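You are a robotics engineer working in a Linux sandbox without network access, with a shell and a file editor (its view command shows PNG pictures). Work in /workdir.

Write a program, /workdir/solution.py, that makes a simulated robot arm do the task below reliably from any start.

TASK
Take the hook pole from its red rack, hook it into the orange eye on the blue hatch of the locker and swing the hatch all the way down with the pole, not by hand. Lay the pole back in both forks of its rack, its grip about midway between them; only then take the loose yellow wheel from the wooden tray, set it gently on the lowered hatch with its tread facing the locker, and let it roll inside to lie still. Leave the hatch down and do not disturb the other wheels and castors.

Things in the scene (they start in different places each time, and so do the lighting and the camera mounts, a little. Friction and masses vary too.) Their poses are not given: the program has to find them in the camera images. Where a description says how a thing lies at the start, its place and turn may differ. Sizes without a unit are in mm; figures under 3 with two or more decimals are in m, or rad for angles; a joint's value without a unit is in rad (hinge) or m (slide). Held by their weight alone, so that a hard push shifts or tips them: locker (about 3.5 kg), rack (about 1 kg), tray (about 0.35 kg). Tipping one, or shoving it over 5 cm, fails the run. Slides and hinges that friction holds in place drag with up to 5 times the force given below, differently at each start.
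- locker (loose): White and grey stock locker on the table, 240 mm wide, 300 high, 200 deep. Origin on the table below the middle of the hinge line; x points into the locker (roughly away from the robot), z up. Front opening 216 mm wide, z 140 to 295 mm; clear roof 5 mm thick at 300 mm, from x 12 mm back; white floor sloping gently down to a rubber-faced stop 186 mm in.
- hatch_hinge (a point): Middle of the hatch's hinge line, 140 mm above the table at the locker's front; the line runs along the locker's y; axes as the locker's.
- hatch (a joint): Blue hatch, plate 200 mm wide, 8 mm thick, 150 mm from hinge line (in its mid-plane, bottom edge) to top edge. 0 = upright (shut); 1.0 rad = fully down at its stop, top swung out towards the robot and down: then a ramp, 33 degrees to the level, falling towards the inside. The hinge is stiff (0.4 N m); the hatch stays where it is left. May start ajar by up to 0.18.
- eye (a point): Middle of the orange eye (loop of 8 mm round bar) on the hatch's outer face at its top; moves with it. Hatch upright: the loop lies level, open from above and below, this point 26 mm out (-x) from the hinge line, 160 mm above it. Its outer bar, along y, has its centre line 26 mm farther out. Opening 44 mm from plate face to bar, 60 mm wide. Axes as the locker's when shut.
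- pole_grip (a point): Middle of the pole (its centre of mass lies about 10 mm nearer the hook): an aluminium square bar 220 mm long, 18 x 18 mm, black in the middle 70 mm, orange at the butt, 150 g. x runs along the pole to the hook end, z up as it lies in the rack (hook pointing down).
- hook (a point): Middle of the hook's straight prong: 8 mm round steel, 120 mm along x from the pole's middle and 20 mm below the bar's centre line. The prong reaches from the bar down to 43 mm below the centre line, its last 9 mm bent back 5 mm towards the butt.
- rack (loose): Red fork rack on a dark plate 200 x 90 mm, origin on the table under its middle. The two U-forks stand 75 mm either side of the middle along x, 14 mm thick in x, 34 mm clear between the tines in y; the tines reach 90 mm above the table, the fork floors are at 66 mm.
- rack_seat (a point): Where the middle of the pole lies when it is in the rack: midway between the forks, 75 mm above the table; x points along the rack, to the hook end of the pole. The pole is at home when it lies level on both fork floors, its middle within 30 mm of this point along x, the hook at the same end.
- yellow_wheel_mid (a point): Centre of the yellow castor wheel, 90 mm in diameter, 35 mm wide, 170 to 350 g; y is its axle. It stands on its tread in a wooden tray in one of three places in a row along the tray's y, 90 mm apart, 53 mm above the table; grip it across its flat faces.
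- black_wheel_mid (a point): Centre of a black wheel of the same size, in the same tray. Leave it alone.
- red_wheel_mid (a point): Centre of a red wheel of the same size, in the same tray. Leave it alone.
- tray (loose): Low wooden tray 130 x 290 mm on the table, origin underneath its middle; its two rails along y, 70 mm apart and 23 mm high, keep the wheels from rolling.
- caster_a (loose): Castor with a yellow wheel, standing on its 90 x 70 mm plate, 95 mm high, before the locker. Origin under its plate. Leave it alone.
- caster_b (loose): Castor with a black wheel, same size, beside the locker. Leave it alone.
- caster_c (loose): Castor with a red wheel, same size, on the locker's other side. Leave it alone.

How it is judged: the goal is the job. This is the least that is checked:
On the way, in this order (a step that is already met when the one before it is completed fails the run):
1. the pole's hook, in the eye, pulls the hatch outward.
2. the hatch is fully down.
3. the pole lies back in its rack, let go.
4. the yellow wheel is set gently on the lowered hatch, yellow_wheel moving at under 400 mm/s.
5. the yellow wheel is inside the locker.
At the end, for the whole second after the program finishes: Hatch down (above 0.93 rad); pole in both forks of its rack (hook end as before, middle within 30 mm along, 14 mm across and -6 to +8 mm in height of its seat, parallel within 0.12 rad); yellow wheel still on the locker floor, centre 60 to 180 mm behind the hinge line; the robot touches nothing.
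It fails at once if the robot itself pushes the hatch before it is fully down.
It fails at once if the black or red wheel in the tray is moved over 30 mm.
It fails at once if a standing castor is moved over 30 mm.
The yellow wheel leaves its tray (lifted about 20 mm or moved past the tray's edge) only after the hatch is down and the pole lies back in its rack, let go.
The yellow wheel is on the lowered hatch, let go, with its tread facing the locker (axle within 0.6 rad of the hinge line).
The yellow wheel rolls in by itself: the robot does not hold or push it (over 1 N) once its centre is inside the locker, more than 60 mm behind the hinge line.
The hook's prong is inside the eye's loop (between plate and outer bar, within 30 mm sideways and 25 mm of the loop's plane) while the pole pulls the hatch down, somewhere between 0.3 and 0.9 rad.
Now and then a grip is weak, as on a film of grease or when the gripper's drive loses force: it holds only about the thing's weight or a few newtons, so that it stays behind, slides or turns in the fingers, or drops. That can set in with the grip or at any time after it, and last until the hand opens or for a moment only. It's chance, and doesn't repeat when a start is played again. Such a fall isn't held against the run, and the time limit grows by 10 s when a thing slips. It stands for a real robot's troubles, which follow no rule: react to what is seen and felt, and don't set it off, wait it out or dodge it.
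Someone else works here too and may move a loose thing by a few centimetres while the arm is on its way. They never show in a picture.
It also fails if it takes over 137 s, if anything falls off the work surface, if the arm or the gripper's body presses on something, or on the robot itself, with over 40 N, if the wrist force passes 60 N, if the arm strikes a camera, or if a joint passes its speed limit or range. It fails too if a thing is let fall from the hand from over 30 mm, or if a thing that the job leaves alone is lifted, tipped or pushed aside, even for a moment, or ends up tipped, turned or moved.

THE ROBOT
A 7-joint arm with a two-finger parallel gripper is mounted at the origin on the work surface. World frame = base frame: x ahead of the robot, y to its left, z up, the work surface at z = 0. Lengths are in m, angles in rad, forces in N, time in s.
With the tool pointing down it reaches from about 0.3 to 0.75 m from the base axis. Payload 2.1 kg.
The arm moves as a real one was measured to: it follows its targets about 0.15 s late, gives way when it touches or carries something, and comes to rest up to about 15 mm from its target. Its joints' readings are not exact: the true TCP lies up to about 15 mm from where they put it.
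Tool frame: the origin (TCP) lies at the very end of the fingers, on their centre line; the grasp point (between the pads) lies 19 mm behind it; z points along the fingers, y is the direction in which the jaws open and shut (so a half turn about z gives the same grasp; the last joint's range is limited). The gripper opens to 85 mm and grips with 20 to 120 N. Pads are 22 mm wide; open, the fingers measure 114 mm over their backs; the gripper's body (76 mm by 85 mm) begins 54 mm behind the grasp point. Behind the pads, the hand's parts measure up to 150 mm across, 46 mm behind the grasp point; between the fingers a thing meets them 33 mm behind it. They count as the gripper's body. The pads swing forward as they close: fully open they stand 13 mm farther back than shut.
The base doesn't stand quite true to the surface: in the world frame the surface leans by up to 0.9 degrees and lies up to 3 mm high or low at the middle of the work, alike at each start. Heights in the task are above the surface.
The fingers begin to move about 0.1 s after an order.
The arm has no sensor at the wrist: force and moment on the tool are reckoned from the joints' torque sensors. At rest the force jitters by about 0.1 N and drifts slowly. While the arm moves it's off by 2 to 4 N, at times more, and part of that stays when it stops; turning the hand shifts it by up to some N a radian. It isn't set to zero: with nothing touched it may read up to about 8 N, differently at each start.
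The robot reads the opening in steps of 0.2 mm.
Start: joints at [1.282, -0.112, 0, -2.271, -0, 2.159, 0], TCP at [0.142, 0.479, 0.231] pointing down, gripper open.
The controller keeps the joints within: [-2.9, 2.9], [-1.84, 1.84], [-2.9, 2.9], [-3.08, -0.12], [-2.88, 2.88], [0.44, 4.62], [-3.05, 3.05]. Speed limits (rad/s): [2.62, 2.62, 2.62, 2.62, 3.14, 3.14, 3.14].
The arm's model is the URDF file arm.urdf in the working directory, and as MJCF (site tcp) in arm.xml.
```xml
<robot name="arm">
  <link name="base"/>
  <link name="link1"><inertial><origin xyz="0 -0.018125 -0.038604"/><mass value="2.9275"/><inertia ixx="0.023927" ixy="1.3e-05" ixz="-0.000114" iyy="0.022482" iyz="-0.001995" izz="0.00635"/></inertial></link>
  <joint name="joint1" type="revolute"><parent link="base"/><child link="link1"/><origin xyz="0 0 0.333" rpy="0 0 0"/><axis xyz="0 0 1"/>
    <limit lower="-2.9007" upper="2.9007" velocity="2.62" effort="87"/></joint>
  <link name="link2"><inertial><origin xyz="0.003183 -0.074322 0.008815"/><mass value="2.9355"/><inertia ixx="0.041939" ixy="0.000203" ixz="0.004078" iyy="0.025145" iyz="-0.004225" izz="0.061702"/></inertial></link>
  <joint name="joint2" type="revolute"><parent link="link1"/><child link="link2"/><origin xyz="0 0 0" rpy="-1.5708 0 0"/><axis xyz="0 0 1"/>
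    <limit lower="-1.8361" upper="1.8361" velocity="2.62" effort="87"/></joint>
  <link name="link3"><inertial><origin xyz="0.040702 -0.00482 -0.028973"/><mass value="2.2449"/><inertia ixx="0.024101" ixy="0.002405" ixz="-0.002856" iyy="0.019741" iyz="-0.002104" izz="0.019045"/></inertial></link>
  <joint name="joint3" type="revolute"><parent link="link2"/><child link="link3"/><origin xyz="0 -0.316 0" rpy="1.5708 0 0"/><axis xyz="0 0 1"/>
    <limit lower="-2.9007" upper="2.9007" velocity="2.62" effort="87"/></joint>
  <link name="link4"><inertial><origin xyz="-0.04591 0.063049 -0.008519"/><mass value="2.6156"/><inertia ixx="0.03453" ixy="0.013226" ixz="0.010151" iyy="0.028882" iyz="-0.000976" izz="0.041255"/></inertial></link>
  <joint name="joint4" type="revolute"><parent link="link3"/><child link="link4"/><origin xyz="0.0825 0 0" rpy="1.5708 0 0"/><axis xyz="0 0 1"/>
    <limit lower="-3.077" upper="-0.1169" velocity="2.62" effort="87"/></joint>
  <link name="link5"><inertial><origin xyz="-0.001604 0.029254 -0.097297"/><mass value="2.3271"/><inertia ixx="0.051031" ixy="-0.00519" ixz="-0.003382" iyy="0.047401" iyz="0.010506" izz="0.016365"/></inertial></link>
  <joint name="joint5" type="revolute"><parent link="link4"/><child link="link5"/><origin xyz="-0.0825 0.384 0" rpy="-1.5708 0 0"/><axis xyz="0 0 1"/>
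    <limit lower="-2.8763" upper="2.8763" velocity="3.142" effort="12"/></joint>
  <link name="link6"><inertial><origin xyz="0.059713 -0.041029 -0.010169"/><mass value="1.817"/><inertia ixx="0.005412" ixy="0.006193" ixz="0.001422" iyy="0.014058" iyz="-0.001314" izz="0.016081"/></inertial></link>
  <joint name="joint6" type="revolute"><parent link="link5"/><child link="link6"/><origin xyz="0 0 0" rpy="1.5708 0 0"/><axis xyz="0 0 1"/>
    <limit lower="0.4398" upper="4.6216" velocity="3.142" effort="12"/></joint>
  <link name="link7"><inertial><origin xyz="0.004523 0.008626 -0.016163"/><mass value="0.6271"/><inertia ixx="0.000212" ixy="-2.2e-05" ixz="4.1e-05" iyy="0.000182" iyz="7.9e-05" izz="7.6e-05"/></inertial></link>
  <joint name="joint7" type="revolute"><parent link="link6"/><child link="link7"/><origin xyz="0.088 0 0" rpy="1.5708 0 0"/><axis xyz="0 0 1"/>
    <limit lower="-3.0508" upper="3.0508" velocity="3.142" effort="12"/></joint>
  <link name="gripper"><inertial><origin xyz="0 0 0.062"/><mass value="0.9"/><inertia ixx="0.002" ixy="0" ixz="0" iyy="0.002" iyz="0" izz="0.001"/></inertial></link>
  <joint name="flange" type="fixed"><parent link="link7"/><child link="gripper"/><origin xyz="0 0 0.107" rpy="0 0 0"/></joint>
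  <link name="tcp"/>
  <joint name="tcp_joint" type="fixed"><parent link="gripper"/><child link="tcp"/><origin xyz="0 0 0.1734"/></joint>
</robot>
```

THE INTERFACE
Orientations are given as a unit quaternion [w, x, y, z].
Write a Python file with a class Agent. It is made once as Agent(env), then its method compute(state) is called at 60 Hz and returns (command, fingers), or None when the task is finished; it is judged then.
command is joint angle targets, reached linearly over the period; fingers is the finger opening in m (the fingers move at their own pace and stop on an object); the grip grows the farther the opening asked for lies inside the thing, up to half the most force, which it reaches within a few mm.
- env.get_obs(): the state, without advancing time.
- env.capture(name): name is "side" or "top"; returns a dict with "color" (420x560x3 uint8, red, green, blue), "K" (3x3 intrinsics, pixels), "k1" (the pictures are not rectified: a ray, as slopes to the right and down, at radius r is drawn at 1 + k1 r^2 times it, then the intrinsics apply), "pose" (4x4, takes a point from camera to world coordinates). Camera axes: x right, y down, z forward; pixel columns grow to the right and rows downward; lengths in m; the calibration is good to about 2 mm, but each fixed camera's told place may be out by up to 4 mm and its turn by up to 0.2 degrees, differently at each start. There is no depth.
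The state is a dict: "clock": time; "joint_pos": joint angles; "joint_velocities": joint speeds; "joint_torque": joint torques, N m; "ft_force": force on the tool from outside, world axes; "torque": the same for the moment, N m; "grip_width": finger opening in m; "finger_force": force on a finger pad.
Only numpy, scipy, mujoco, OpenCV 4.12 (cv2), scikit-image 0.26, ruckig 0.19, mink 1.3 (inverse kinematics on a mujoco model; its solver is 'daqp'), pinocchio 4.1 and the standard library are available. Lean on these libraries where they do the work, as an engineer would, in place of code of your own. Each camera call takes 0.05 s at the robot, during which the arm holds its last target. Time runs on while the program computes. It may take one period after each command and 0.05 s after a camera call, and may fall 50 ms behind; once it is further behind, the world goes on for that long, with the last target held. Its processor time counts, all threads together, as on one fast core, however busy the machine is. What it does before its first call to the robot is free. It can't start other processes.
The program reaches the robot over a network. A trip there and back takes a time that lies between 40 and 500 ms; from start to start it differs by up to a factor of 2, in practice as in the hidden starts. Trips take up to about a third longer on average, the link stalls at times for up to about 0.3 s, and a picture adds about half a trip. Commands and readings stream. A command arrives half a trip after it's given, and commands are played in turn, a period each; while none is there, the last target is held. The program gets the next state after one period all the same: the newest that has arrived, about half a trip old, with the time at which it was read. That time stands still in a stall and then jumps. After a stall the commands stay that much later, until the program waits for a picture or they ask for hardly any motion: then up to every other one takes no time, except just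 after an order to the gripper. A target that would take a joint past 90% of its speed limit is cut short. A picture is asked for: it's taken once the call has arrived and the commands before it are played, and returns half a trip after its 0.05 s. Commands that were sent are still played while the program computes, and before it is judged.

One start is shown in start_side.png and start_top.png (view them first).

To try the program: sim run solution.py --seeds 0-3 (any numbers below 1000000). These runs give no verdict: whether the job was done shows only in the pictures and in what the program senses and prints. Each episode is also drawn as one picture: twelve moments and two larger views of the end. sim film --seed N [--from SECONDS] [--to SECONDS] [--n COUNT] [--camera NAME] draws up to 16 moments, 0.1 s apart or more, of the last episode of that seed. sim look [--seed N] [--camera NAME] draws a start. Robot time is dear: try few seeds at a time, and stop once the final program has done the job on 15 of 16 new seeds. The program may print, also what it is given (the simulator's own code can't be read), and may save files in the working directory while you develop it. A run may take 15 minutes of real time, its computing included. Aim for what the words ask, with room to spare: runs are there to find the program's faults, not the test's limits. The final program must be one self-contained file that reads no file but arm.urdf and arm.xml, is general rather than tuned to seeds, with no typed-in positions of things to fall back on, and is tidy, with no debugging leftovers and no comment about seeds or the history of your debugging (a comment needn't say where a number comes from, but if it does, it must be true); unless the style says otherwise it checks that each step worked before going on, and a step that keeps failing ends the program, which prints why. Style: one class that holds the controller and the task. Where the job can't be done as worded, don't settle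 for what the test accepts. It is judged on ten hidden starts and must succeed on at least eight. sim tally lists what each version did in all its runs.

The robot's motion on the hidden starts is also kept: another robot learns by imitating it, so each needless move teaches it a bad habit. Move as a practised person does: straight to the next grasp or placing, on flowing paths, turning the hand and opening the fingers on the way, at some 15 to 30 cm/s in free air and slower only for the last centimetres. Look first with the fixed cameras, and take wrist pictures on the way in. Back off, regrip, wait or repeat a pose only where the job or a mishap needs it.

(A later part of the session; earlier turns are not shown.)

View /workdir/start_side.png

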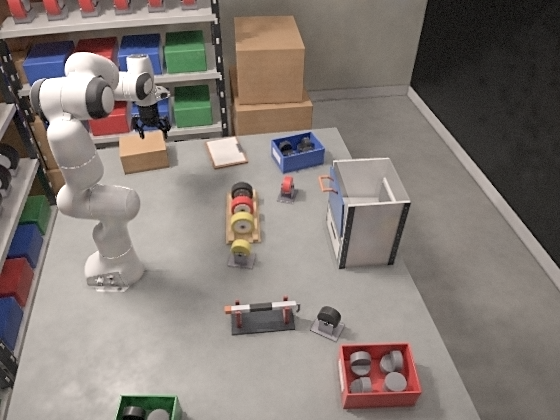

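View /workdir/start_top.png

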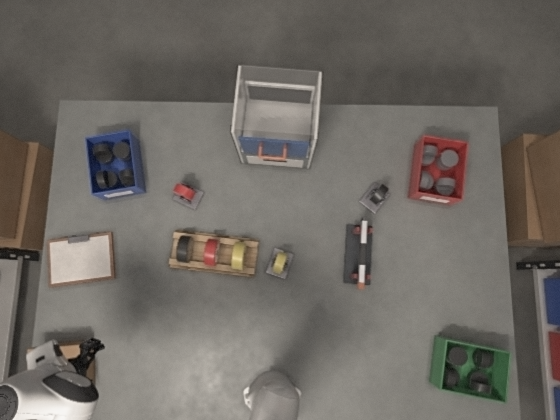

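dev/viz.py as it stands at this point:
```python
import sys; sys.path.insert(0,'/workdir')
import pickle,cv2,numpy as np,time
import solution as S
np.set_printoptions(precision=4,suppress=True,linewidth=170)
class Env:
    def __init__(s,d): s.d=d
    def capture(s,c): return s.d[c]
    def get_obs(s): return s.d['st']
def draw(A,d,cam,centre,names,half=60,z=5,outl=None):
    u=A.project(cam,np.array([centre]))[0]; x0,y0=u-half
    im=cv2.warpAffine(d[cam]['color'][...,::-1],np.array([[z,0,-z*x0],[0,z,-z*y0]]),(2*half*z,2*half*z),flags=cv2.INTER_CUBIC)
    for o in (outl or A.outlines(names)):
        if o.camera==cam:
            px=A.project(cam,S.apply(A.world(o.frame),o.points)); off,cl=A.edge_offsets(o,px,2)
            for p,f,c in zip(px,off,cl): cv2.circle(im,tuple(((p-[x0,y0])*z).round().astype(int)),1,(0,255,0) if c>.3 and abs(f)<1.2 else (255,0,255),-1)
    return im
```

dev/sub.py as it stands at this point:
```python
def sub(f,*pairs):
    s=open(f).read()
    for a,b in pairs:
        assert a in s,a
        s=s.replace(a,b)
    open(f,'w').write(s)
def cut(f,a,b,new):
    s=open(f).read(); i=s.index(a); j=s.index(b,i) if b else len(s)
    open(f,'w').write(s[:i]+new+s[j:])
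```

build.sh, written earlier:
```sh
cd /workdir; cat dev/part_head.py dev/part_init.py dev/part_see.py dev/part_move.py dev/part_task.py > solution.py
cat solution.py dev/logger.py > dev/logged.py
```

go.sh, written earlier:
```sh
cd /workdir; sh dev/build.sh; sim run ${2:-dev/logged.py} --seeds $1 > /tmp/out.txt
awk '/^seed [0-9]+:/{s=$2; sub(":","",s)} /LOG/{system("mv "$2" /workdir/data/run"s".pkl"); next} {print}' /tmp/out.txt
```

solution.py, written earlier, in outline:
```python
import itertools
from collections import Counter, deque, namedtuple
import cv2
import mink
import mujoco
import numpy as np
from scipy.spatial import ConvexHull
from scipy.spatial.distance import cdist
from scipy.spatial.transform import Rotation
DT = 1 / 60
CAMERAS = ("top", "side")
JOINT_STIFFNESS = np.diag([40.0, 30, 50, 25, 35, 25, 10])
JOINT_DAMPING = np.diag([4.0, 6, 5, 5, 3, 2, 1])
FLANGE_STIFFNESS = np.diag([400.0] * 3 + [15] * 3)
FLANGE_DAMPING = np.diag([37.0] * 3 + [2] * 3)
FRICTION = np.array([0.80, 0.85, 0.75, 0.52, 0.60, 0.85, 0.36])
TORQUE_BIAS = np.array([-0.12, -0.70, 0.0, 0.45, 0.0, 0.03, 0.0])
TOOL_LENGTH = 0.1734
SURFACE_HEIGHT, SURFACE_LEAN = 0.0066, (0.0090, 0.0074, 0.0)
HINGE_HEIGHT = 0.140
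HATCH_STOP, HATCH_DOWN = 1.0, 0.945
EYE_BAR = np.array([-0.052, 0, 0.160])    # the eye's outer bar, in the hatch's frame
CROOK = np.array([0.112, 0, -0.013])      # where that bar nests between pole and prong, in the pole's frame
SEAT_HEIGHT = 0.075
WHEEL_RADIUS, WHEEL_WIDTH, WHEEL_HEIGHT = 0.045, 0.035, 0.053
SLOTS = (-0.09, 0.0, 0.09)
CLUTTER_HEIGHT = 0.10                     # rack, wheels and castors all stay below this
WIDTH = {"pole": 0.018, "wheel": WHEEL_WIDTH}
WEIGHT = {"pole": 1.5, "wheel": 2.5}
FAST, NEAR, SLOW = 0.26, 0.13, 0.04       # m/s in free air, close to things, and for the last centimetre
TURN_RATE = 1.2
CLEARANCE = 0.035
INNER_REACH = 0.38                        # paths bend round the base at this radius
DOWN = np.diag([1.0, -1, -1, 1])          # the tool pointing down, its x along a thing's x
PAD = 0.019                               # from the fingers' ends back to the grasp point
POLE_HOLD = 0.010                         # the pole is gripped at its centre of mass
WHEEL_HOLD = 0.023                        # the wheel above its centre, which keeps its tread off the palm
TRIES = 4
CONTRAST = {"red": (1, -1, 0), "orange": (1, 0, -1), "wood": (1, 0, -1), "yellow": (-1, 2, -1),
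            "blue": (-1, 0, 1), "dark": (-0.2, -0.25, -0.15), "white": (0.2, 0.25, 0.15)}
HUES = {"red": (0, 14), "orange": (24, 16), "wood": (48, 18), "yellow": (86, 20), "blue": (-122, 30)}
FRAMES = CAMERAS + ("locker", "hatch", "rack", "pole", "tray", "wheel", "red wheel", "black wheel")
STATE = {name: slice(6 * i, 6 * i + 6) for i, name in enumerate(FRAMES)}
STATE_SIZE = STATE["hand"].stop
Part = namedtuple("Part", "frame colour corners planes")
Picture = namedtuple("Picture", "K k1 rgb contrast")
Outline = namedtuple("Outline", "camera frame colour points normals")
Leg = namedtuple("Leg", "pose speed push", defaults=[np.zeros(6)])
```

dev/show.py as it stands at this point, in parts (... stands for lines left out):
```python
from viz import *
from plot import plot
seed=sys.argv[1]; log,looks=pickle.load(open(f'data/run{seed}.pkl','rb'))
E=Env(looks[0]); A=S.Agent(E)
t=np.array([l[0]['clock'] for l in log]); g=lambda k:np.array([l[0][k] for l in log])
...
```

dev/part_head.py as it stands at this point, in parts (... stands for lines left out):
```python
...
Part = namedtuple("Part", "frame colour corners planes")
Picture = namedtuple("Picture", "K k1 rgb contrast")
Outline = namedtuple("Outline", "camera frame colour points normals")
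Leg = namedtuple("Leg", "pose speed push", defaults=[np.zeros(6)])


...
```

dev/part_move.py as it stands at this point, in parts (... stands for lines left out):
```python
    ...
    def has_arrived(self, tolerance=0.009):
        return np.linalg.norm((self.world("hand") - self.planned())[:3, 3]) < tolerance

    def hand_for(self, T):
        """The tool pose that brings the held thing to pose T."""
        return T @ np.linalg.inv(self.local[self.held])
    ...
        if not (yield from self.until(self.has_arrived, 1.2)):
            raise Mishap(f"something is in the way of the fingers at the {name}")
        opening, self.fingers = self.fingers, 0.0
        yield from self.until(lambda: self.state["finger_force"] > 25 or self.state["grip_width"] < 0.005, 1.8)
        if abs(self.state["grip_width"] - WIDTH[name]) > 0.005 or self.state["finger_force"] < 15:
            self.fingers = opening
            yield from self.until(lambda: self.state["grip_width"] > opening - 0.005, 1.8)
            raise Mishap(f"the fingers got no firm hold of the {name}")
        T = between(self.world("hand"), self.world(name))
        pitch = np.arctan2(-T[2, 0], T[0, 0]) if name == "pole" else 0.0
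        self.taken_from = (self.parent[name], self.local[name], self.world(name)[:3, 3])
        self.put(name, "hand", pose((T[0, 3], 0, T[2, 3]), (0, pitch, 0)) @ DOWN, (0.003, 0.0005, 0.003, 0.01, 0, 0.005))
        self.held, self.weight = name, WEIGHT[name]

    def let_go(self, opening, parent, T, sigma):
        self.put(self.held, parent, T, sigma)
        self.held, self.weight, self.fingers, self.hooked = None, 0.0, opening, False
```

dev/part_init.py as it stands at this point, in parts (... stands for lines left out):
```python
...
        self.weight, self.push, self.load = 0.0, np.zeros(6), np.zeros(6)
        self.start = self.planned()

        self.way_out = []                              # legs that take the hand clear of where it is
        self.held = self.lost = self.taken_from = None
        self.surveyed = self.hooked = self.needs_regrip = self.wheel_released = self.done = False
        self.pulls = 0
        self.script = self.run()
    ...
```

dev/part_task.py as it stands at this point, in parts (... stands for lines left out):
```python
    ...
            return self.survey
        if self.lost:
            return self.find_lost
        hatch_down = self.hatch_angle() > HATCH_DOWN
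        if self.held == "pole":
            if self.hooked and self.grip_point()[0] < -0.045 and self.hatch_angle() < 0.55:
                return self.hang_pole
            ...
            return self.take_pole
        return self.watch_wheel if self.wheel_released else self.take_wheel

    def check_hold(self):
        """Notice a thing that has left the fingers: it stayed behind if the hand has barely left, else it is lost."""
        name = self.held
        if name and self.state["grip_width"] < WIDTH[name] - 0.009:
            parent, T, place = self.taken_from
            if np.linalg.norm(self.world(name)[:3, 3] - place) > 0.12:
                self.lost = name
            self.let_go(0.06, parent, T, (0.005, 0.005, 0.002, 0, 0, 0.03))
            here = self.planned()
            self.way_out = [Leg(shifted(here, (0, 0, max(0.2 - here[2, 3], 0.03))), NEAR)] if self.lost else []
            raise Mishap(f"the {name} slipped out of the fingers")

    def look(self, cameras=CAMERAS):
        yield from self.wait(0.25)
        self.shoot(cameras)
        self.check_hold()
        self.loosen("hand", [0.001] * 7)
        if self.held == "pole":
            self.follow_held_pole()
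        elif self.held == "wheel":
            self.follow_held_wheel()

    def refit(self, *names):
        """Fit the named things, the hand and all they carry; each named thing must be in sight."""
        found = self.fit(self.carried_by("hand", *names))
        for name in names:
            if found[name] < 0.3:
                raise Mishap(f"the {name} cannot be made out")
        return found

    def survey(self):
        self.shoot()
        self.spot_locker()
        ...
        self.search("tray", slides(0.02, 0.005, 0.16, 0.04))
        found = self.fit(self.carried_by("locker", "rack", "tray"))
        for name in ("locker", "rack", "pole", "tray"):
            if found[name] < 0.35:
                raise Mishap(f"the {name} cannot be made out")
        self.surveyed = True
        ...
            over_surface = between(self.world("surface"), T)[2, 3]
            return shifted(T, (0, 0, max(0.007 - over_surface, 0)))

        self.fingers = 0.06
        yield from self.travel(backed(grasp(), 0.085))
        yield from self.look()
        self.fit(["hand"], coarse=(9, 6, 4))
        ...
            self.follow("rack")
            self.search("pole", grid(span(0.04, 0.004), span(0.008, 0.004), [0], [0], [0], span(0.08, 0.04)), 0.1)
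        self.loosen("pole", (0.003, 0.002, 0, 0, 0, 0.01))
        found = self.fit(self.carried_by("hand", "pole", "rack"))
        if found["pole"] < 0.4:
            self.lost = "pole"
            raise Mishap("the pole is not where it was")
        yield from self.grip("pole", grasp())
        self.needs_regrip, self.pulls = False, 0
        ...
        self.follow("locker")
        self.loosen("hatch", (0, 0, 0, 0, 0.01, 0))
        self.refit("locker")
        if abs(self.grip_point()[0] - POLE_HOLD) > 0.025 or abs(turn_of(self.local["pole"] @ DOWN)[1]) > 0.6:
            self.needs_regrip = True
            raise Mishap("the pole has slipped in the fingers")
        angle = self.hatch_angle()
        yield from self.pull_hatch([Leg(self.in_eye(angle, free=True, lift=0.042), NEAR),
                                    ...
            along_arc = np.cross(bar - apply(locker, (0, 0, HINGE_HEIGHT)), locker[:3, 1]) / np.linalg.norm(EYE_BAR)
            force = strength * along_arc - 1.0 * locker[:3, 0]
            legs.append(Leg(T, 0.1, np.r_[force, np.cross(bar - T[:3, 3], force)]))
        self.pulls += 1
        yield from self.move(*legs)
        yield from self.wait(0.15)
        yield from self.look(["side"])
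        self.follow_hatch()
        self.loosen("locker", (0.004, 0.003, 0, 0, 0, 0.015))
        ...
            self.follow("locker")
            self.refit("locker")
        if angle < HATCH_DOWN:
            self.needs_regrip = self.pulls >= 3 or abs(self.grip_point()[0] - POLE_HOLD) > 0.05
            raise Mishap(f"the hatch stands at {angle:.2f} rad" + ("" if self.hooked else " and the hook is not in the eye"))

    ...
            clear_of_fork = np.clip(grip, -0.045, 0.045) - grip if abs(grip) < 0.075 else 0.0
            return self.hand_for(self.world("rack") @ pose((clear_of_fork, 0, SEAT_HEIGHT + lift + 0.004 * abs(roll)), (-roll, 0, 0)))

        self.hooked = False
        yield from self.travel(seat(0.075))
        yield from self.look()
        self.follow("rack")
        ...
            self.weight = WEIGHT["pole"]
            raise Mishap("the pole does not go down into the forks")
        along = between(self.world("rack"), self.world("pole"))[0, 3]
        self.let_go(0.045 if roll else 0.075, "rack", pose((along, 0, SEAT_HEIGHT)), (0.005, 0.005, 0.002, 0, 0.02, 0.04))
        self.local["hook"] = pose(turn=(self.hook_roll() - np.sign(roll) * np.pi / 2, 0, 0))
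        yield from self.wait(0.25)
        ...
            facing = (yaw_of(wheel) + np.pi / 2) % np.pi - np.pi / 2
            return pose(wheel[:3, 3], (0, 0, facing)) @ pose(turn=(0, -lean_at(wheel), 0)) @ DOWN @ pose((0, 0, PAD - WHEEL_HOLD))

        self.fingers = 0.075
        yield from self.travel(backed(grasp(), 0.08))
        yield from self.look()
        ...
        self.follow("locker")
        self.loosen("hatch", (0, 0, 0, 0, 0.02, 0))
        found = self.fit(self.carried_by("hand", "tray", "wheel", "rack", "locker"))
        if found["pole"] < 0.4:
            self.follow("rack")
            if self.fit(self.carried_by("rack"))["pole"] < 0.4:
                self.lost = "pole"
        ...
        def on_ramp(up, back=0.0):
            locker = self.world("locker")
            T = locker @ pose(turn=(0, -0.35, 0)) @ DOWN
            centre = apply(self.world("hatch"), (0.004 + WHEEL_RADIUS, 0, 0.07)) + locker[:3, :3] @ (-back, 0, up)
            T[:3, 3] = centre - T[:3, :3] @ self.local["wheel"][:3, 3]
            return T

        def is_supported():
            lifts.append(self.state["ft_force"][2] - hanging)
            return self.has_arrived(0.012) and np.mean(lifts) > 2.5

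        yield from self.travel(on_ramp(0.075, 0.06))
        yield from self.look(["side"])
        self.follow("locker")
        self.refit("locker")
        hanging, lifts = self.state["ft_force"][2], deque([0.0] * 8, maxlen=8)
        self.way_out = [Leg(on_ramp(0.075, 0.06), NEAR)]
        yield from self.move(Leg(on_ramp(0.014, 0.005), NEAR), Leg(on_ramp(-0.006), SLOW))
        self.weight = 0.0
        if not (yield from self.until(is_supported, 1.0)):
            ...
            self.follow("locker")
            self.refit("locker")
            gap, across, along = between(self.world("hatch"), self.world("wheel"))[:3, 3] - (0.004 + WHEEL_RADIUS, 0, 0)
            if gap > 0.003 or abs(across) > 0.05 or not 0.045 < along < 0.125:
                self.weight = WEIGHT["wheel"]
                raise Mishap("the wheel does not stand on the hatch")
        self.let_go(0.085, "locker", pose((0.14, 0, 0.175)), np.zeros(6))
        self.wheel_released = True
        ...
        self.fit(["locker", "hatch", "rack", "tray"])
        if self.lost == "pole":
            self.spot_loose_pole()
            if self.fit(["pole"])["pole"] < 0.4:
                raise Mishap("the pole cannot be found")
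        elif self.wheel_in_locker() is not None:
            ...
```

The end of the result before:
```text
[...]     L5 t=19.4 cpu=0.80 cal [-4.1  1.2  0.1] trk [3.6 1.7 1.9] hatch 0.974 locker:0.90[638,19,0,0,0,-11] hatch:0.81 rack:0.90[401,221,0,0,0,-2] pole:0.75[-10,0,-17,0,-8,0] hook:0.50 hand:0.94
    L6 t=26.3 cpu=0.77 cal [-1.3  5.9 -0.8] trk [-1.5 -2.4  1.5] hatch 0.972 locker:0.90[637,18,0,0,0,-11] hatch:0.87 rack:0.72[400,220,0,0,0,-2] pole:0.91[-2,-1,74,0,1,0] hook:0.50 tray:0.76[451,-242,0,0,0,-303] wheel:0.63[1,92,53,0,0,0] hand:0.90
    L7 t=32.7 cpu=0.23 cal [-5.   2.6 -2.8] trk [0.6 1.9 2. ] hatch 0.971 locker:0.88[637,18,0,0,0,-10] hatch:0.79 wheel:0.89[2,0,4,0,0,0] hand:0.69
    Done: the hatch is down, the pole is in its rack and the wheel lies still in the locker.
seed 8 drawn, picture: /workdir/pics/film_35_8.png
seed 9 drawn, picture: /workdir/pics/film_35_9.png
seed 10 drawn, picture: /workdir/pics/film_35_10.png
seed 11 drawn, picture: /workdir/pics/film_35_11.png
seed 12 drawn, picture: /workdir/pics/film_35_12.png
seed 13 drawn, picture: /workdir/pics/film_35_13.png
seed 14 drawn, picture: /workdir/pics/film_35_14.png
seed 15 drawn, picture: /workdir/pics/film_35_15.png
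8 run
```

```bash
cd /workdir; python dev/show.py 10; cat > dev/t7.py <<'E'
from viz import *
from solution import *
def load(d):
    A=S.Agent(Env(d)); A.__dict__.update({x:(v.copy()) for x,v in d['after'].items()}); A.parent['hook']='pole'; A.local['hook']=np.eye(4); A.shoot([c for c in CAMERAS if c in d]); return A
for seed in map(int,sys.argv[1:]):
    log,looks=pickle.load(open(f'data/run{seed}.pkl','rb')); o=[];ab=[]
    for d in looks:
        if 'pole' not in d['names']: continue
        A=load(d)
        if A.parent['pole']=='rack': o.append(round(float(A.shows('pole','orange')),2))
        elif 'rack' in d['names']:
            A.put('pole','rack',pose((0,0,.075)),[.003,.002,0,0,0,.01]); A.search("pole", grid(span(0.04, 0.004), span(0.008, 0.004), [0], [0], [0], span(0.08, 0.04)), 0.1); ab+=[round(float(A.fit(['pole'])['pole']),2),round(float(A.shows('pole','orange')),2)]
    d=[d for d in looks if d['after']['parent']['wheel']=='hand'][0]; t=np.array([l[0]['clock'] for l in log]); Fz=np.array([l[0]['ft_force'][2] for l in log])-d['st']['ft_force'][2]; w=np.array([l[0]['grip_width'] for l in log])
    m=np.flatnonzero((t>d['st']['clock'])&(w<.04))
    print(seed,o,'absent',ab,[round(float(Fz[m[k:k+12]].mean()),1) for k in range(30,len(m),12)])
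E
python dev/t7.py 8 9 10 11 12 13 14 15; sim film --seed 10 --from 7 --to 10.5 --n 8
```

View /tmp/p.png

View /workdir/pics/film_35_9.png

```text
8 [0.86, 0.78, 0.65] absent [0.05, 0.0] [0.1, 0.7, -0.3, -0.2, 0.4, -0.3, 1.6, 1.7, 1.8, 4.0, 5.3, 4.7]
9 [0.79, 0.67, 0.76] absent [0.21, 0.05] [-0.2, 0.7, 1.2, 1.7, 0.8, 0.2, 0.5, 2.7, 2.9, 3.8, 4.4, 3.1]
10 [0.63, 0.65, 0.66, 0.59] absent [0.06, 0.0] [-0.1, -0.3, -0.0, -1.6, -1.5, -1.5, -0.8, -0.8, -0.3, 0.5, 1.6, 2.4, 2.4, 2.4, 2.4, 2.2]
11 [0.75, 0.71, 0.78] absent [0.06, 0.16] [0.3, 0.1, 0.1, 0.6, 0.6, -0.4, 0.4, -0.2, -0.8, 1.7, 3.1, 3.9, 3.3]
12 [0.88, 0.87, 0.86] absent [0.35, 0.13] [0.5, 0.3, 0.2, -0.8, 1.3, 1.8, 0.9, 3.4, 3.9, 4.4, 5.4]
13 [0.74, 0.66, 0.44] absent [0.11, 0.09] [0.5, 0.5, 1.3, -0.2, 0.2, 0.0, -0.1, -1.2, -1.1, -0.2, 0.2, 1.1, 1.2, 0.9, 0.9, 2.8]
14 [0.9, 0.93, 0.87] absent [0.31, 0.22] [0.0, 0.3, 0.9, 0.5, 0.7, 0.1, 0.3, 1.1, 1.8, 0.6, 2.8, 5.1, 5.0, 4.8, 4.6]
15 [0.83, 0.95, 0.75] absent [0.12, 0.15] [0.8, 3.1, 0.9, 0.5, 1.5, 2.2, 1.8, 1.0, 0.0, 0.0, 2.3, 3.8, 4.4, 4.4]
picture: /workdir/pics/part_1_10.png
```

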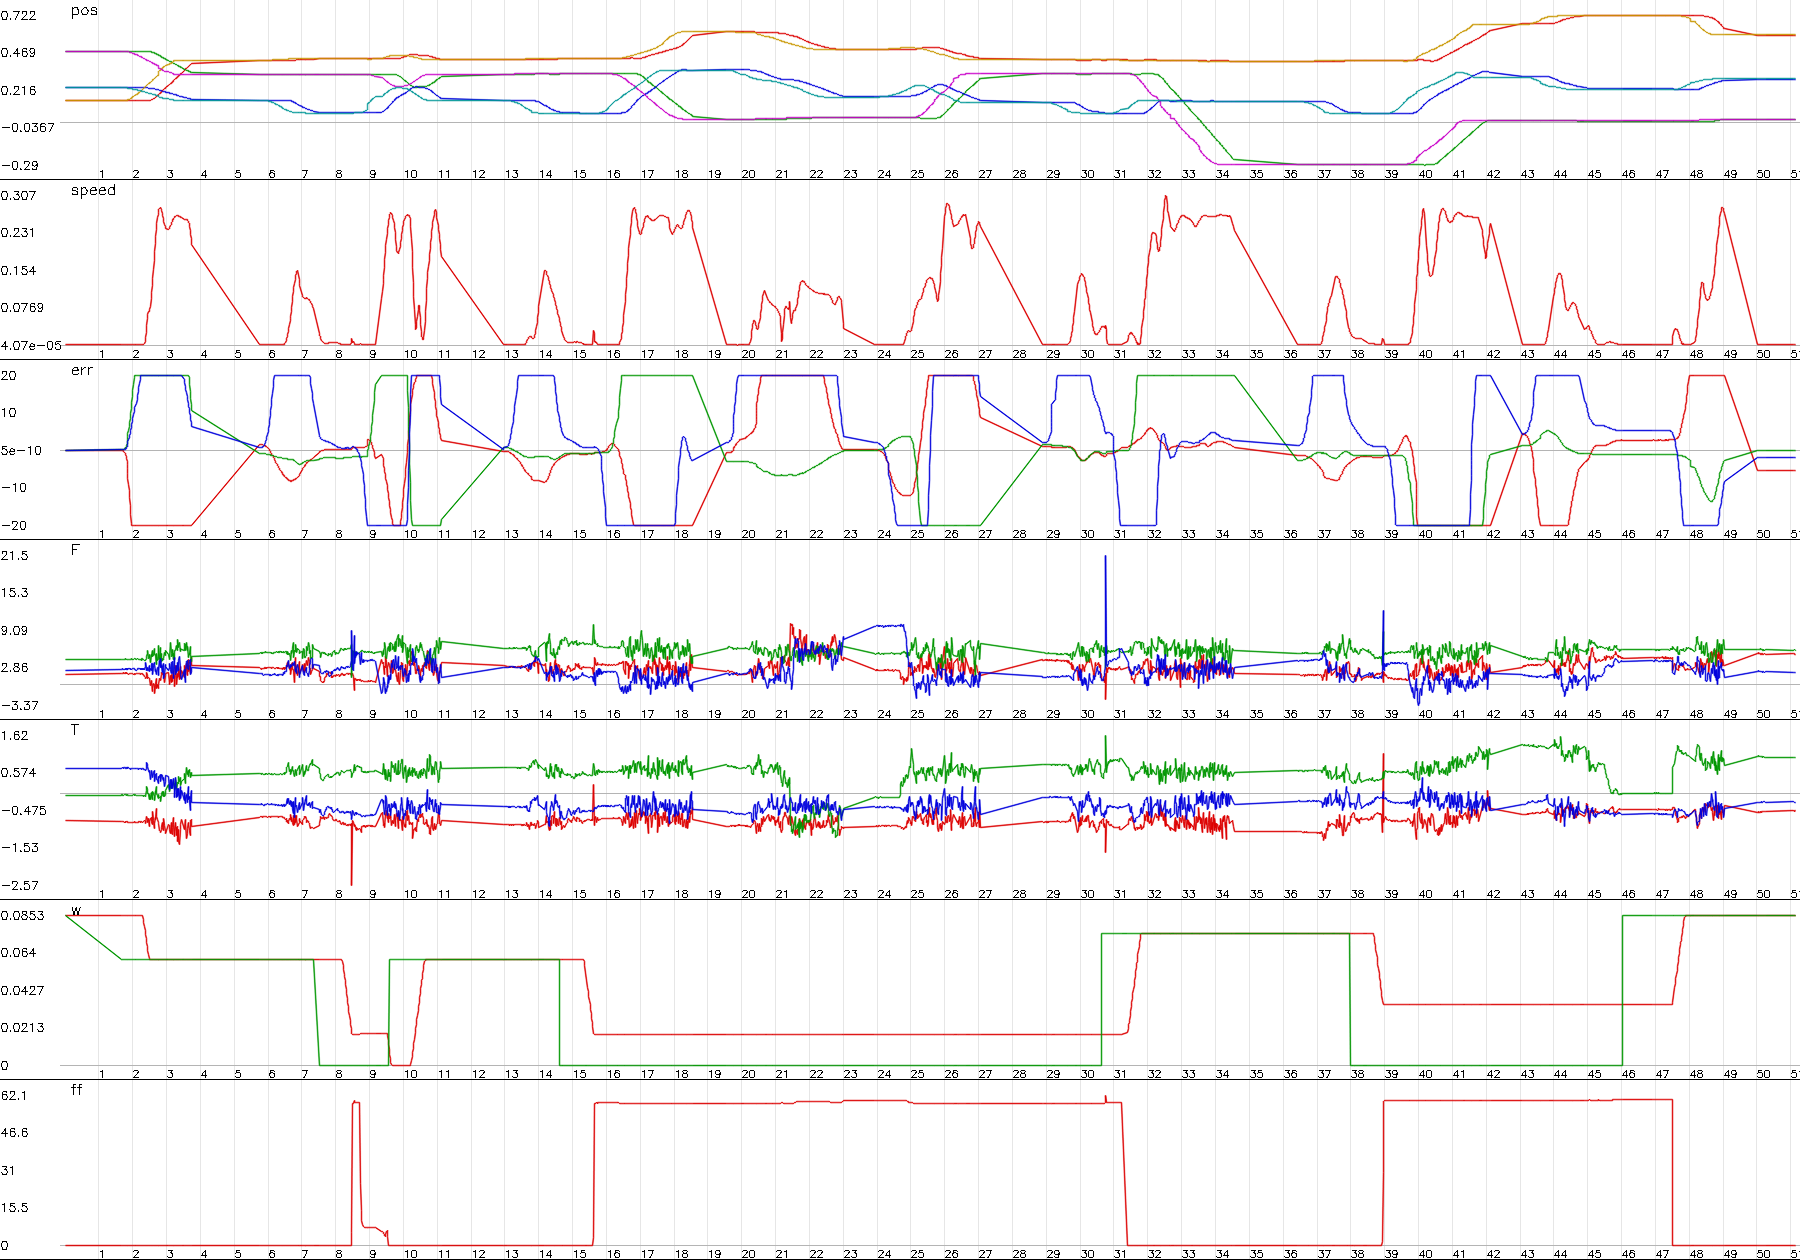

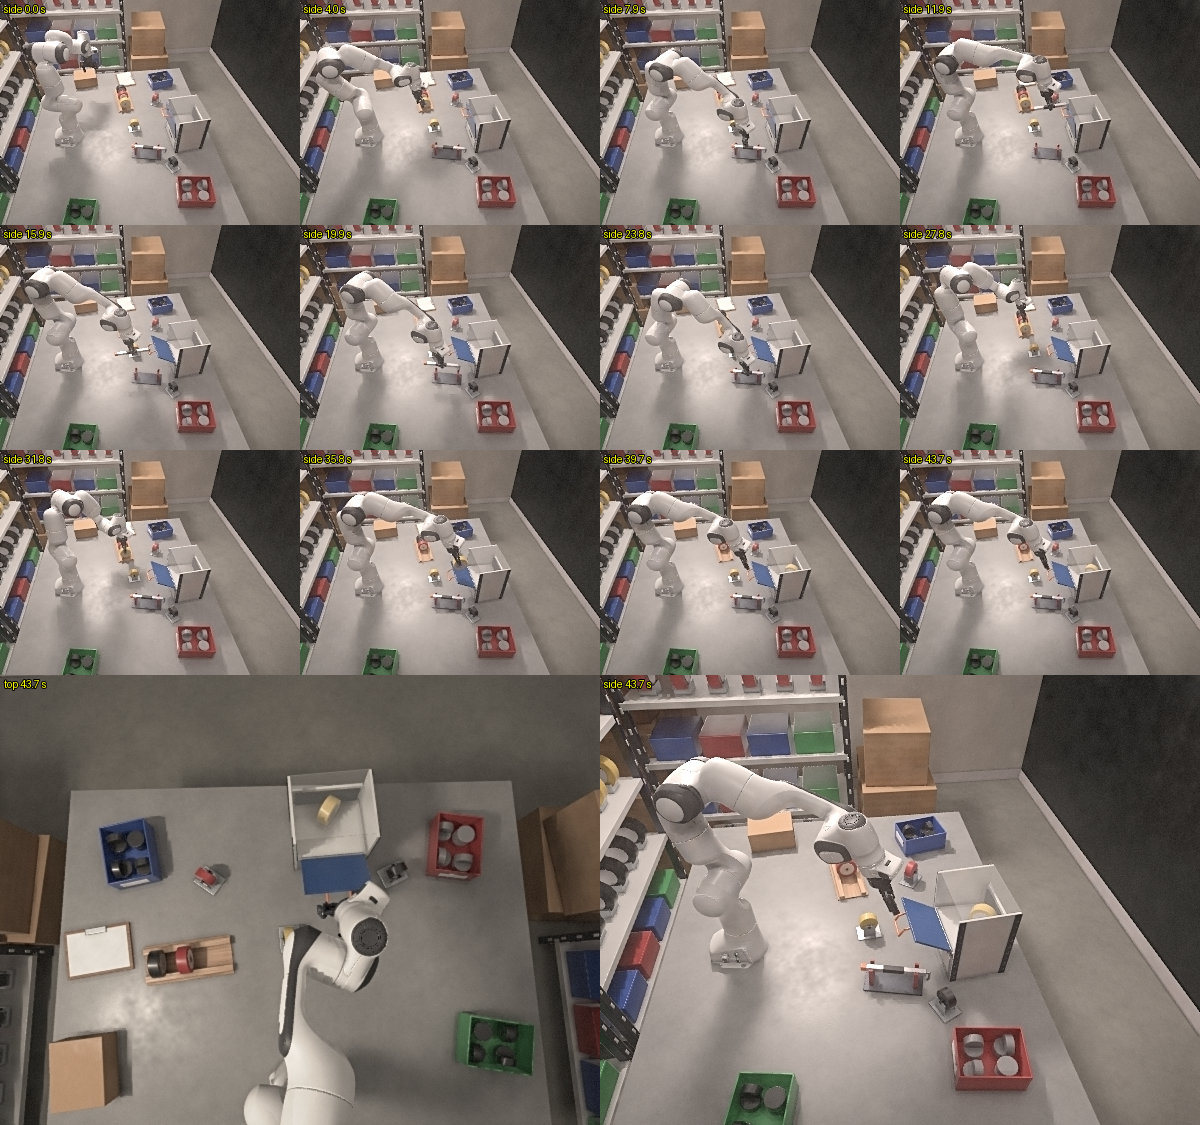

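```bash
cd /workdir; python - <<'E'
import sys; sys.path.insert(0,'/workdir/dev')
from sub import *
T='dev/part_task.py'; M='dev/part_move.py'
sub('dev/part_head.py',('Leg = named','Source = namedtuple("Source", "parent local grasp")\nLeg = named'),('TRIES = 4','FIRM = 20.0                               # finger force, N, below which a grip is weak\nTRIES = 4'))
sub(M,('''self.taken_from = (self.parent[name], self.local[name], self.world(name)[:3, 3])''','self.source = Source(self.parent[name], self.local[name], grasp)'),
('self.state["finger_force"] > 25 or self.state["grip_width"] < 0.005','not self.is_weak() or self.state["grip_width"] < 0.005'),('or self.state["finger_force"] < 15:','or self.is_weak():'),
('    def hand_for(','''    def is_weak(self):
        return self.state["finger_force"] < FIRM

    def is_over_source(self):
        """Whether the hand is still above the place where it took what it holds."""
        away = (self.planned() - self.source.grasp)[:3, 3]
        return np.hypot(*away[:2]) < 0.08 and away[2] < 0.2

    def hand_for('''))
sub('dev/part_init.py',('self.taken_from','self.source'),('self.hooked = self.needs_regrip','self.lifting = self.hooked = self.needs_regrip'))
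sub(M,('self.held, self.weight = name, WEIGHT[name]','self.held, self.weight, self.lifting = name, WEIGHT[name], True'),
('self.held, self.weight, self.fingers, self.hooked = None, 0.0, opening, False','self.held, self.weight, self.fingers = None, 0.0, opening\n        self.lifting = self.hooked = False'))
cut(T,'    def check_hold','    def look(','''    def check_hold(self):
        """Notice a grip that goes weak as a thing is lifted, and a thing that has left the fingers."""
        name = self.held
        if not name:
            return
        self.lifting = self.lifting and self.is_over_source()
        if self.state["grip_width"] < WIDTH[name] - 0.009:
            here = self.planned()
            if not self.is_over_source() or self.hooked:
                self.lost = name
            self.way_out = [Leg(shifted(here, (0, 0, max(0.2 - here[2, 3], 0.03))), NEAR)] if self.lost else []
            self.let_go(OPENING, self.source.parent, self.source.local, (0.005, 0.005, 0.002, 0, 0, 0.03))
            raise Mishap(f"the {name} slipped out of the fingers")
        if self.lifting and self.is_weak():
            self.lifting, self.must_put_back = False, True
            raise Mishap(f"the grip on the {name} has gone weak")

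    def put_back(self):
        """Set a weakly held thing down where it was taken, to grip it anew."""
        self.must_put_back, grasp = False, self.source.grasp
        height = (self.planned() - grasp)[2, 3]
        yield from self.move(Leg(shifted(grasp, (0, 0, min(height, 0.11))), NEAR),
                             Leg(shifted(grasp, (0, 0, min(height, 0.015))), NEAR), Leg(grasp, SLOW))
        self.let_go(OPENING, self.source.parent, self.source.local, (0.005, 0.005, 0.002, 0, 0, 0.03))
        yield from self.wait(0.25)
        self.way_out = [Leg(backed(grasp, 0.06), NEAR)]

''')
sub('dev/part_init.py',('''        self.surveyed = self.lifting = self.hooked = self.needs_regrip = self.wheel_released = self.done = False
''','''        self.lifting = self.must_put_back = self.hooked = self.needs_regrip = False
        self.surveyed = self.wheel_released = self.done = False
'''))
sub(M,('self.lifting = self.hooked = False','self.lifting = self.must_put_back = self.hooked = False'))
sub('dev/part_head.py',('FIRM =','OPENING = 0.075                           # leaves as much room inside the fingers as beside them in the tray\nFIRM ='))
sub(T,('''        hatch_down = self.hatch_angle() > HATCH_DOWN
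''','''        if self.must_put_back:
            return self.put_back
        hatch_down = self.hatch_angle() > HATCH_DOWN
'''),
('self.fingers = 0.06\n','self.fingers = OPENING if self.parent["pole"] == "rack" else 0.055\n'),('self.fingers = 0.075','self.fingers = OPENING'),('if roll else 0.075','if roll else OPENING'),
('found[name] < 0.3:','found[name] < 0.2:'),('found[name] < 0.35:','found[name] < 0.2:'),
('''        found = self.fit(self.carried_by("hand", "pole", "rack"))
        if found["pole"] < 0.4:''','''        if not self.sees_pole(self.fit(self.carried_by("hand", "pole", "rack"))):'''),
('''        if found["pole"] < 0.4:
            self.follow("rack")
            if self.fit(self.carried_by("rack"))["pole"] < 0.4:''','''        if not self.sees_pole(found):
            self.follow("rack")
            if not self.sees_pole(self.fit(self.carried_by("rack"))):'''),
('if self.fit(["pole"])["pole"] < 0.4:','if not self.sees_pole(self.fit(["pole"])):'),
('    def survey(','''    def sees_pole(self, found):
        return found["pole"] + self.shows("pole", "orange") > 0.8

    def survey('''),
('''        if abs(self.grip_point()[0] - POLE_HOLD) > 0.025 or abs(turn_of(self.local["pole"] @ DOWN)[1]) > 0.6:
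            self.needs_regrip = True
            raise Mishap("the pole has slipped in the fingers")''','''        if self.is_weak() or abs(self.grip_point()[0] - POLE_HOLD) > 0.04 or abs(turn_of(self.local["pole"] @ DOWN)[1]) > 0.6:
            self.needs_regrip = True
            raise Mishap("the pole is not held well enough to pull with")'''),
('''        self.pulls += 1
        yield from self.move(*legs)
        yield from self.wait(0.15)
''','''        self.pulls, self.hooked = self.pulls + 1, True
        for _ in self.move(*legs):
            yield
            if self.is_weak():
                yield from self.brake()
                break
        yield from self.wait(0.15)
'''),
('self.needs_regrip = self.pulls >= 3 or','self.needs_regrip = self.pulls >= 3 or self.is_weak() or'),
('np.mean(lifts) > 2.5','np.mean(lifts) > 2.8'),('deque([0.0] * 8, maxlen=8)','deque([0.0] * 10, maxlen=10)'),('on_ramp(-0.006), SLOW','on_ramp(-0.009), 0.05'),
('WHEEL_RADIUS, 0, 0.07))','WHEEL_RADIUS, 0, 0.075))'),('on_ramp(0.075, 0.06)','on_ramp(0.07, 0.055)'),
('''            if gap > 0.003 or abs(across) > 0.05 or not 0.045 < along < 0.125:
                self.weight = WEIGHT["wheel"]
''','''            if gap > 0.002 or abs(across) > 0.04 or not 0.05 < along < 0.125 or not self.has_arrived(0.012):
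                self.weight, self.way_out = WEIGHT["wheel"], [Leg(backed(self.planned(), 0.04), NEAR)]
'''),
('''        self.way_out = [Leg(on_ramp(0.07, 0.055), NEAR)]
''',''),('''FAST))
        self.way_out = []
''','''FAST))
'''),
('''        self.hooked = False
        yield from self.travel(seat''','''        self.hooked = self.lifting = False
        yield from self.travel(seat'''))
E
cat > dev/inject.py <<'E'

Logged = Agent
class Agent(Logged):
    left = None
    def compute(self, state):
        out = super().compute(state)
        if out is None: return None
        if self.left is None and self.held and eval(WHEN):
            self.left = TICKS; self.what = self.held; print('INJECT', round(state['clock'], 1), self.planned()[:3, 3].round(2).tolist())
        if self.left and self.held:
            self.left -= 1
            return out[0], WIDTH[self.held] + GAP
        if self.left: self.left = 0
        return out
E
cat > dev/inj.sh <<'E'
# name seeds when ticks gap
cd /workdir; sh dev/build.sh; (cat dev/logged.py; echo "WHEN='''$3'''; TICKS=$4; GAP=$5"; cat dev/inject.py) > dev/inj_$1.py; sh dev/go.sh $2 dev/inj_$1.py | sed -E 's/ cal .* hatch 0/ hatch 0/; s/ cal .* hatch 1/ hatch 1/' | cut -c1-200
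E
sh dev/inj.sh carry 20-21 "self.held=='pole' and np.hypot(*(self.planned()-self.source.grasp)[:2,3])>0.11" 20 0.012
sh dev/inj.sh pull 22-23 "self.hooked and self.push.any() and self.planned()[2,3]<0.275" 20 0.012
```

```text
seed 20: ran (9.43 s, 0.82 s of it while the program computed)
  peaks (forces smoothed over 0.04 s; joint_speed as a share of its limit): {'wrist_N': 0.06, 'joint_speed': 0.0}
  printed:
    L0 t=1.3 cpu=0.94 hatch 0.080 locker:0.97[685,-43,0,0,0,1] hatch:0.86 rack:0.05[432,293,0,0,0,-107] pole:0.26[0,2,75,0,0,0] hook:0.00 tray:0.55[391,269,0,0,0,-10] wheel:0.76[0,0,53,0,0,0]
    1.3 s, survey: the rack cannot be made out
    L1 t=3.3 cpu=1.06 hatch 0.080 locker:0.98[685,-43,0,0,0,1] hatch:0.89 rack:0.08[429,294,0,0,0,-107] pole:0.24[2,0,75,0,0,-1] hook:0.00 tray:0.57[390,269,0,0,0,-9] wheel:0.68[1,0,53,0,0,0]
    3.3 s, survey: the rack cannot be made out
    L2 t=5.2 cpu=0.95 hatch 0.079 locker:0.98[685,-42,0,0,0,1] hatch:0.88 rack:0.06[429,295,0,0,0,-107] pole:0.24[2,-1,75,0,0,-1] hook:0.00 tray:0.57[390,269,0,0,0,-9] wheel:0.72[0,0,53,0,0,0]
    5.2 s, survey: the rack cannot be made out
    L3 t=7.2 cpu=1.00 hatch 0.079 locker:0.98[684,-42,0,0,0,1] hatch:0.88 rack:0.06[426,295,0,0,0,-104] pole:0.21[4,2,75,0,0,-1] hook:0.00 tray:0.55[390,269,0,0,0,-9] wheel:0.65[1,0,53,0,0,0]
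    7.2 s, survey: the rack cannot be made out
    Stopping: survey failed 4 times, last because the rack cannot be made out.
seed 21: ran (44.43 s, 1.52 s of it while the program computed)
  peaks (forces smoothed over 0.04 s; joint_speed as a share of its limit): {'wrist_N': 20.94, 'joint_speed': 0.49}
  printed:
    L0 t=1.3 cpu=1.01 hatch 0.113 locker:0.99[734,8,0,0,0,-10] hatch:0.75 rack:0.62[413,181,0,0,0,22] pole:0.85[6,-1,75,0,0,0] hook:0.89 tray:0.78[506,-316,0,0,0,-313] wheel:0.43[0,0,53,0,0,0]
    L1 t=5.4 cpu=0.07 hatch 0.113 hand:0.86
    L2 t=5.4 cpu=0.48 hatch 0.114 rack:0.65[415,180,0,0,0,22] pole:0.70[5,-1,75,0,0,0] hook:0.89 hand:0.87
    INJECT 9.6 [0.48, 0.08, 0.32]
    11.6 s, reach_eye: the pole slipped out of the fingers
    L3 t=17.0 cpu=0.93 hatch 0.114 locker:0.99[736,8,0,0,0,-10] hatch:0.75 rack:0.71[414,180,0,0,0,22] tray:0.81[509,-317,0,0,0,-312]
    L4 t=17.0 cpu=4.15 hatch 0.114 pole:0.34[329,158,10,-3,2,196]
    L5 t=17.0 cpu=4.29 hatch 0.114 pole:0.33[329,159,10,-4,2,196]
    L6 t=21.9 cpu=0.09 hatch 0.114 hand:0.81
    L7 t=21.9 cpu=0.29 hatch 0.114 rack:0.80[415,179,0,0,0,22] pole:0.42[330,159,9,-4,2,196] hook:0.00 hand:0.81
    24.6 s, take_pole: something is in the way of the fingers at the pole
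    L8 t=27.9 cpu=0.07 hatch 0.114 hand:0.75
    L9 t=27.9 cpu=0.26 hatch 0.115 rack:0.78[414,179,0,0,0,22] pole:0.39[330,159,9,-4,3,196] hook:0.30 hand:0.75
    30.5 s, take_pole: something is in the way of the fingers at the pole
    L10 t=33.7 cpu=0.07 hatch 0.115 hand:0.78
    L11 t=33.7 cpu=0.29 hatch 0.115 rack:0.80[414,179,0,0,0,23] pole:0.39[330,159,9,-4,3,196] hook:0.30 hand:0.77
    36.4 s, take_pole: something is in the way of the fingers at the pole
    L12 t=39.7 cpu=0.08 hatch 0.115 hand:0.78
    L13 t=39.7 cpu=0.27 hatch 0.115 rack:0.80[414,179,0,0,0,23] pole:0.41[330,159,9,-4,3,197] hook:0.30 hand:0.78
    42.4 s, take_pole: something is in the way of the fingers at the pole
    Stopping: take_pole failed 4 times, last because something is in the way of the fingers at the pole.
seed 20 drawn, picture: /workdir/pics/film_37_20.png
seed 21 drawn, picture: /workdir/pics/film_37_21.png
2 run
seed 22: ran (53.47 s, 4.55 s of it while the program computed)
  peaks (forces smoothed over 0.04 s; joint_speed as a share of its limit): {'wrist_N': 32.96, 'joint_speed': 0.66}
  printed:
    L0 t=1.4 cpu=0.92 hatch 0.085 locker:0.95[718,-56,0,0,0,3] hatch:0.74 rack:0.72[443,-332,0,0,0,-22] pole:0.96[-5,1,75,0,0,0] hook:0.55 tray:0.75[449,326,0,0,0,8] wheel:0.53[0,89,53,0,0,0]
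    L1 t=7.8 cpu=0.07 hatch 0.084 hand:0.91
    L2 t=7.8 cpu=0.57 hatch 0.084 rack:0.62[445,-334,0,0,0,-23] pole:0.97[-6,1,75,0,0,0] hook:0.59 hand:0.91
    L3 t=14.3 cpu=0.39 hatch 0.086 locker:0.99[722,-56,0,0,0,3] hatch:0.68 pole:0.81[-6,0,-21,0,-12,0] hook:0.50 hand:0.73
    INJECT 15.8 [0.53, -0.06, 0.27]
    17.1 s, reach_eye: the pole slipped out of the fingers
    L4 t=22.3 cpu=0.96 hatch 0.300 locker:0.96[722,-56,0,0,0,3] hatch:0.78 rack:0.77[446,-333,0,0,0,-22] tray:0.74[453,325,0,0,0,8]
    L5 t=22.3 cpu=3.93 hatch 0.300 pole:0.51[616,-63,173,0,-162,5]
    L6 t=22.3 cpu=4.02 hatch 0.300 pole:0.54[616,-62,173,0,-162,5]
    22.3 s, find_lost: the pole cannot be found
    L7 t=25.3 cpu=0.76 hatch 0.299 locker:0.96[722,-56,0,0,0,3] hatch:0.81 rack:0.81[446,-333,0,0,0,-22] tray:0.75[453,324,0,0,0,8]
    L8 t=25.3 cpu=4.00 hatch 0.299 pole:0.54[478,359,42,12,-10,185]
    L9 t=25.3 cpu=4.18 hatch 0.299 pole:0.52[478,358,44,11,-9,185]
    L10 t=32.3 cpu=0.09 hatch 0.299 hand:0.80
    L11 t=32.3 cpu=0.33 hatch 0.299 rack:0.83[445,-332,0,0,0,-22] pole:0.60[477,360,46,9,-8,185] hook:0.00 hand:0.78
    36.2 s, take_pole: the fingers got no firm hold of the pole
    L12 t=39.6 cpu=0.05 hatch 0.299 hand:0.78
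    L13 t=39.6 cpu=0.16 hatch 0.299 rack:0.84[445,-332,0,0,0,-22] pole:0.36[477,361,47,10,-8,184] hook:0.00 hand:0.79
    39.6 s, take_pole: the pole is not where it was
    L14 t=44.2 cpu=0.76 hatch 0.298 locker:0.96[720,-56,0,0,0,3] hatch:0.81 rack:0.81[445,-332,0,0,0,-22] tray:0.75[452,326,0,0,0,8]
    L15 t=44.2 cpu=3.82 hatch 0.297 pole:0.17[613,-57,149,3,-156,1]
    L16 t=44.2 cpu=3.87 hatch 0.297 pole:0.17[613,-57,146,3,-156,1]
    44.2 s, find_lost: the pole cannot be found
    L17 t=47.4 cpu=0.84 hatch 0.297 locker:0.96[720,-55,0,0,0,3] hatch:0.79 rack:0.84[445,-332,0,0,0,-22] tray:0.74[452,326,0,0,0,8]
    L18 t=47.4 cpu=4.39 hatch 0.297 pole:0.04[618,-75,163,10,-162,-4]
    L19 t=47.4 cpu=4.47 hatch 0.297 pole:0.06[617,-76,163,13,-162,-7]
    47.4 s, find_lost: the pole cannot be found
    L20 t=50.6 cpu=0.72 hatch 0.297 locker:0.96[720,-55,0,0,0,3] hatch:0.80 rack:0.82[445,-331,0,0,0,-22] tray:0.74[452,326,0,0,0,8]
    L21 t=50.6 cpu=3.72 hatch 0.297 pole:0.44[612,-64,170,3,-165,2]
    L22 t=50.6 cpu=3.81 hatch 0.297 pole:0.44[612,-63,169,2,-165,3]
    50.6 s, find_lost: the pole cannot be found
    Stopping: find_lost failed 4 times, last because the pole cannot be found.
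seed 23: ran (50.89 s, 4.36 s of it while the program computed)
  peaks (forces smoothed over 0.04 s; joint_speed as a share of its limit): {'wrist_N': 6.31, 'joint_speed': 0.85}; upsets: ['locker was moved 27 mm at 26.0 s']
  printed:
    L0 t=1.3 cpu=1.23 hatch 0.118 locker:0.96[702,-4,0,0,0,-10] hatch:0.77 rack:0.81[414,-368,0,0,0,11] pole:0.98[-3,0,75,0,0,0] hook:0.82 tray:0.60[417,326,0,0,0,311] wheel:0.46[0,90,53,0,0,0]
    L1 t=7.4 cpu=0.08 hatch 0.118 hand:0.94
    L2 t=7.4 cpu=0.57 hatch 0.118 rack:0.79[415,-369,0,0,0,10] pole:0.96[-3,0,75,0,0,0] hook:0.82 hand:0.94
    L3 t=14.1 cpu=0.39 hatch 0.121 locker:0.96[705,-4,0,0,0,-10] hatch:0.74 pole:0.78[-10,0,-19,0,-9,0] hook:1.00 hand:0.85
    INJECT 15.6 [0.51, 0.01, 0.27]
    16.8 s, reach_eye: the pole slipped out of the fingers
    L4 t=21.8 cpu=0.94 hatch 0.288 locker:0.96[704,-4,0,0,0,-10] hatch:0.84 rack:0.80[416,-368,0,0,0,10] tray:0.57[420,326,0,0,0,311]
    L5 t=21.8 cpu=4.06 hatch 0.288 pole:0.57[588,10,169,-7,-147,-8]
    L6 t=21.8 cpu=4.14 hatch 0.288 pole:0.56[588,10,169,-7,-147,-8]
    L7 t=27.4 cpu=0.09 hatch 0.288 hand:0.57
    L8 t=27.4 cpu=0.30 hatch 0.288 rack:0.87[416,-369,0,0,0,10] pole:0.03[587,7,168,-6,-147,-9] hook:0.55 hand:0.55
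    27.4 s, take_pole: the pole is not where it was
    29.0 s, find_lost: the arm cannot follow its path
    L9 t=33.3 cpu=0.96 hatch 0.287 locker:0.94[706,22,0,0,0,-10] hatch:0.82 rack:0.87[416,-369,0,0,0,10] tray:0.59[419,326,0,0,0,311]
    L10 t=33.3 cpu=4.78 hatch 0.287 pole:0.15[690,-56,-1,17,19,-133]
    L11 t=33.3 cpu=4.95 hatch 0.287 pole:0.14[690,-55,-1,16,18,-133]
    33.3 s, find_lost: the pole cannot be found
    L12 t=36.3 cpu=0.96 hatch 0.287 locker:0.95[706,22,0,0,0,-10] hatch:0.79 rack:0.87[416,-369,0,0,0,10] tray:0.57[419,326,0,0,0,311]
    L13 t=36.3 cpu=4.98 hatch 0.287 pole:0.44[592,9,170,-9,-155,-7]
    L14 t=36.3 cpu=5.09 hatch 0.287 pole:0.43[592,9,170,-8,-155,-7]
    L15 t=42.1 cpu=0.07 hatch 0.287 hand:0.57
    L16 t=42.1 cpu=0.26 hatch 0.287 rack:0.87[416,-369,0,0,0,10] pole:0.00[592,6,169,-7,-155,-8] hook:0.66 hand:0.57
    42.1 s, take_pole: the pole is not where it was
    43.8 s, find_lost: the arm cannot follow its path
    L17 t=47.9 cpu=0.93 hatch 0.288 locker:0.95[706,22,0,0,0,-10] hatch:0.81 rack:0.86[416,-369,0,0,0,10] tray:0.59[419,325,0,0,0,311]
    L18 t=47.9 cpu=4.54 hatch 0.288 pole:0.22[379,410,101,66,-1,286]
    L19 t=47.9 cpu=4.71 hatch 0.288 pole:0.24[379,410,102,66,-1,287]
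    47.9 s, find_lost: the pole cannot be found
    Stopping: find_lost failed 4 times, last because the pole cannot be found.
seed 22 drawn, picture: /workdir/pics/film_39_22.png
seed 23 drawn, picture: /workdir/pics/film_39_23.png
2 run
```

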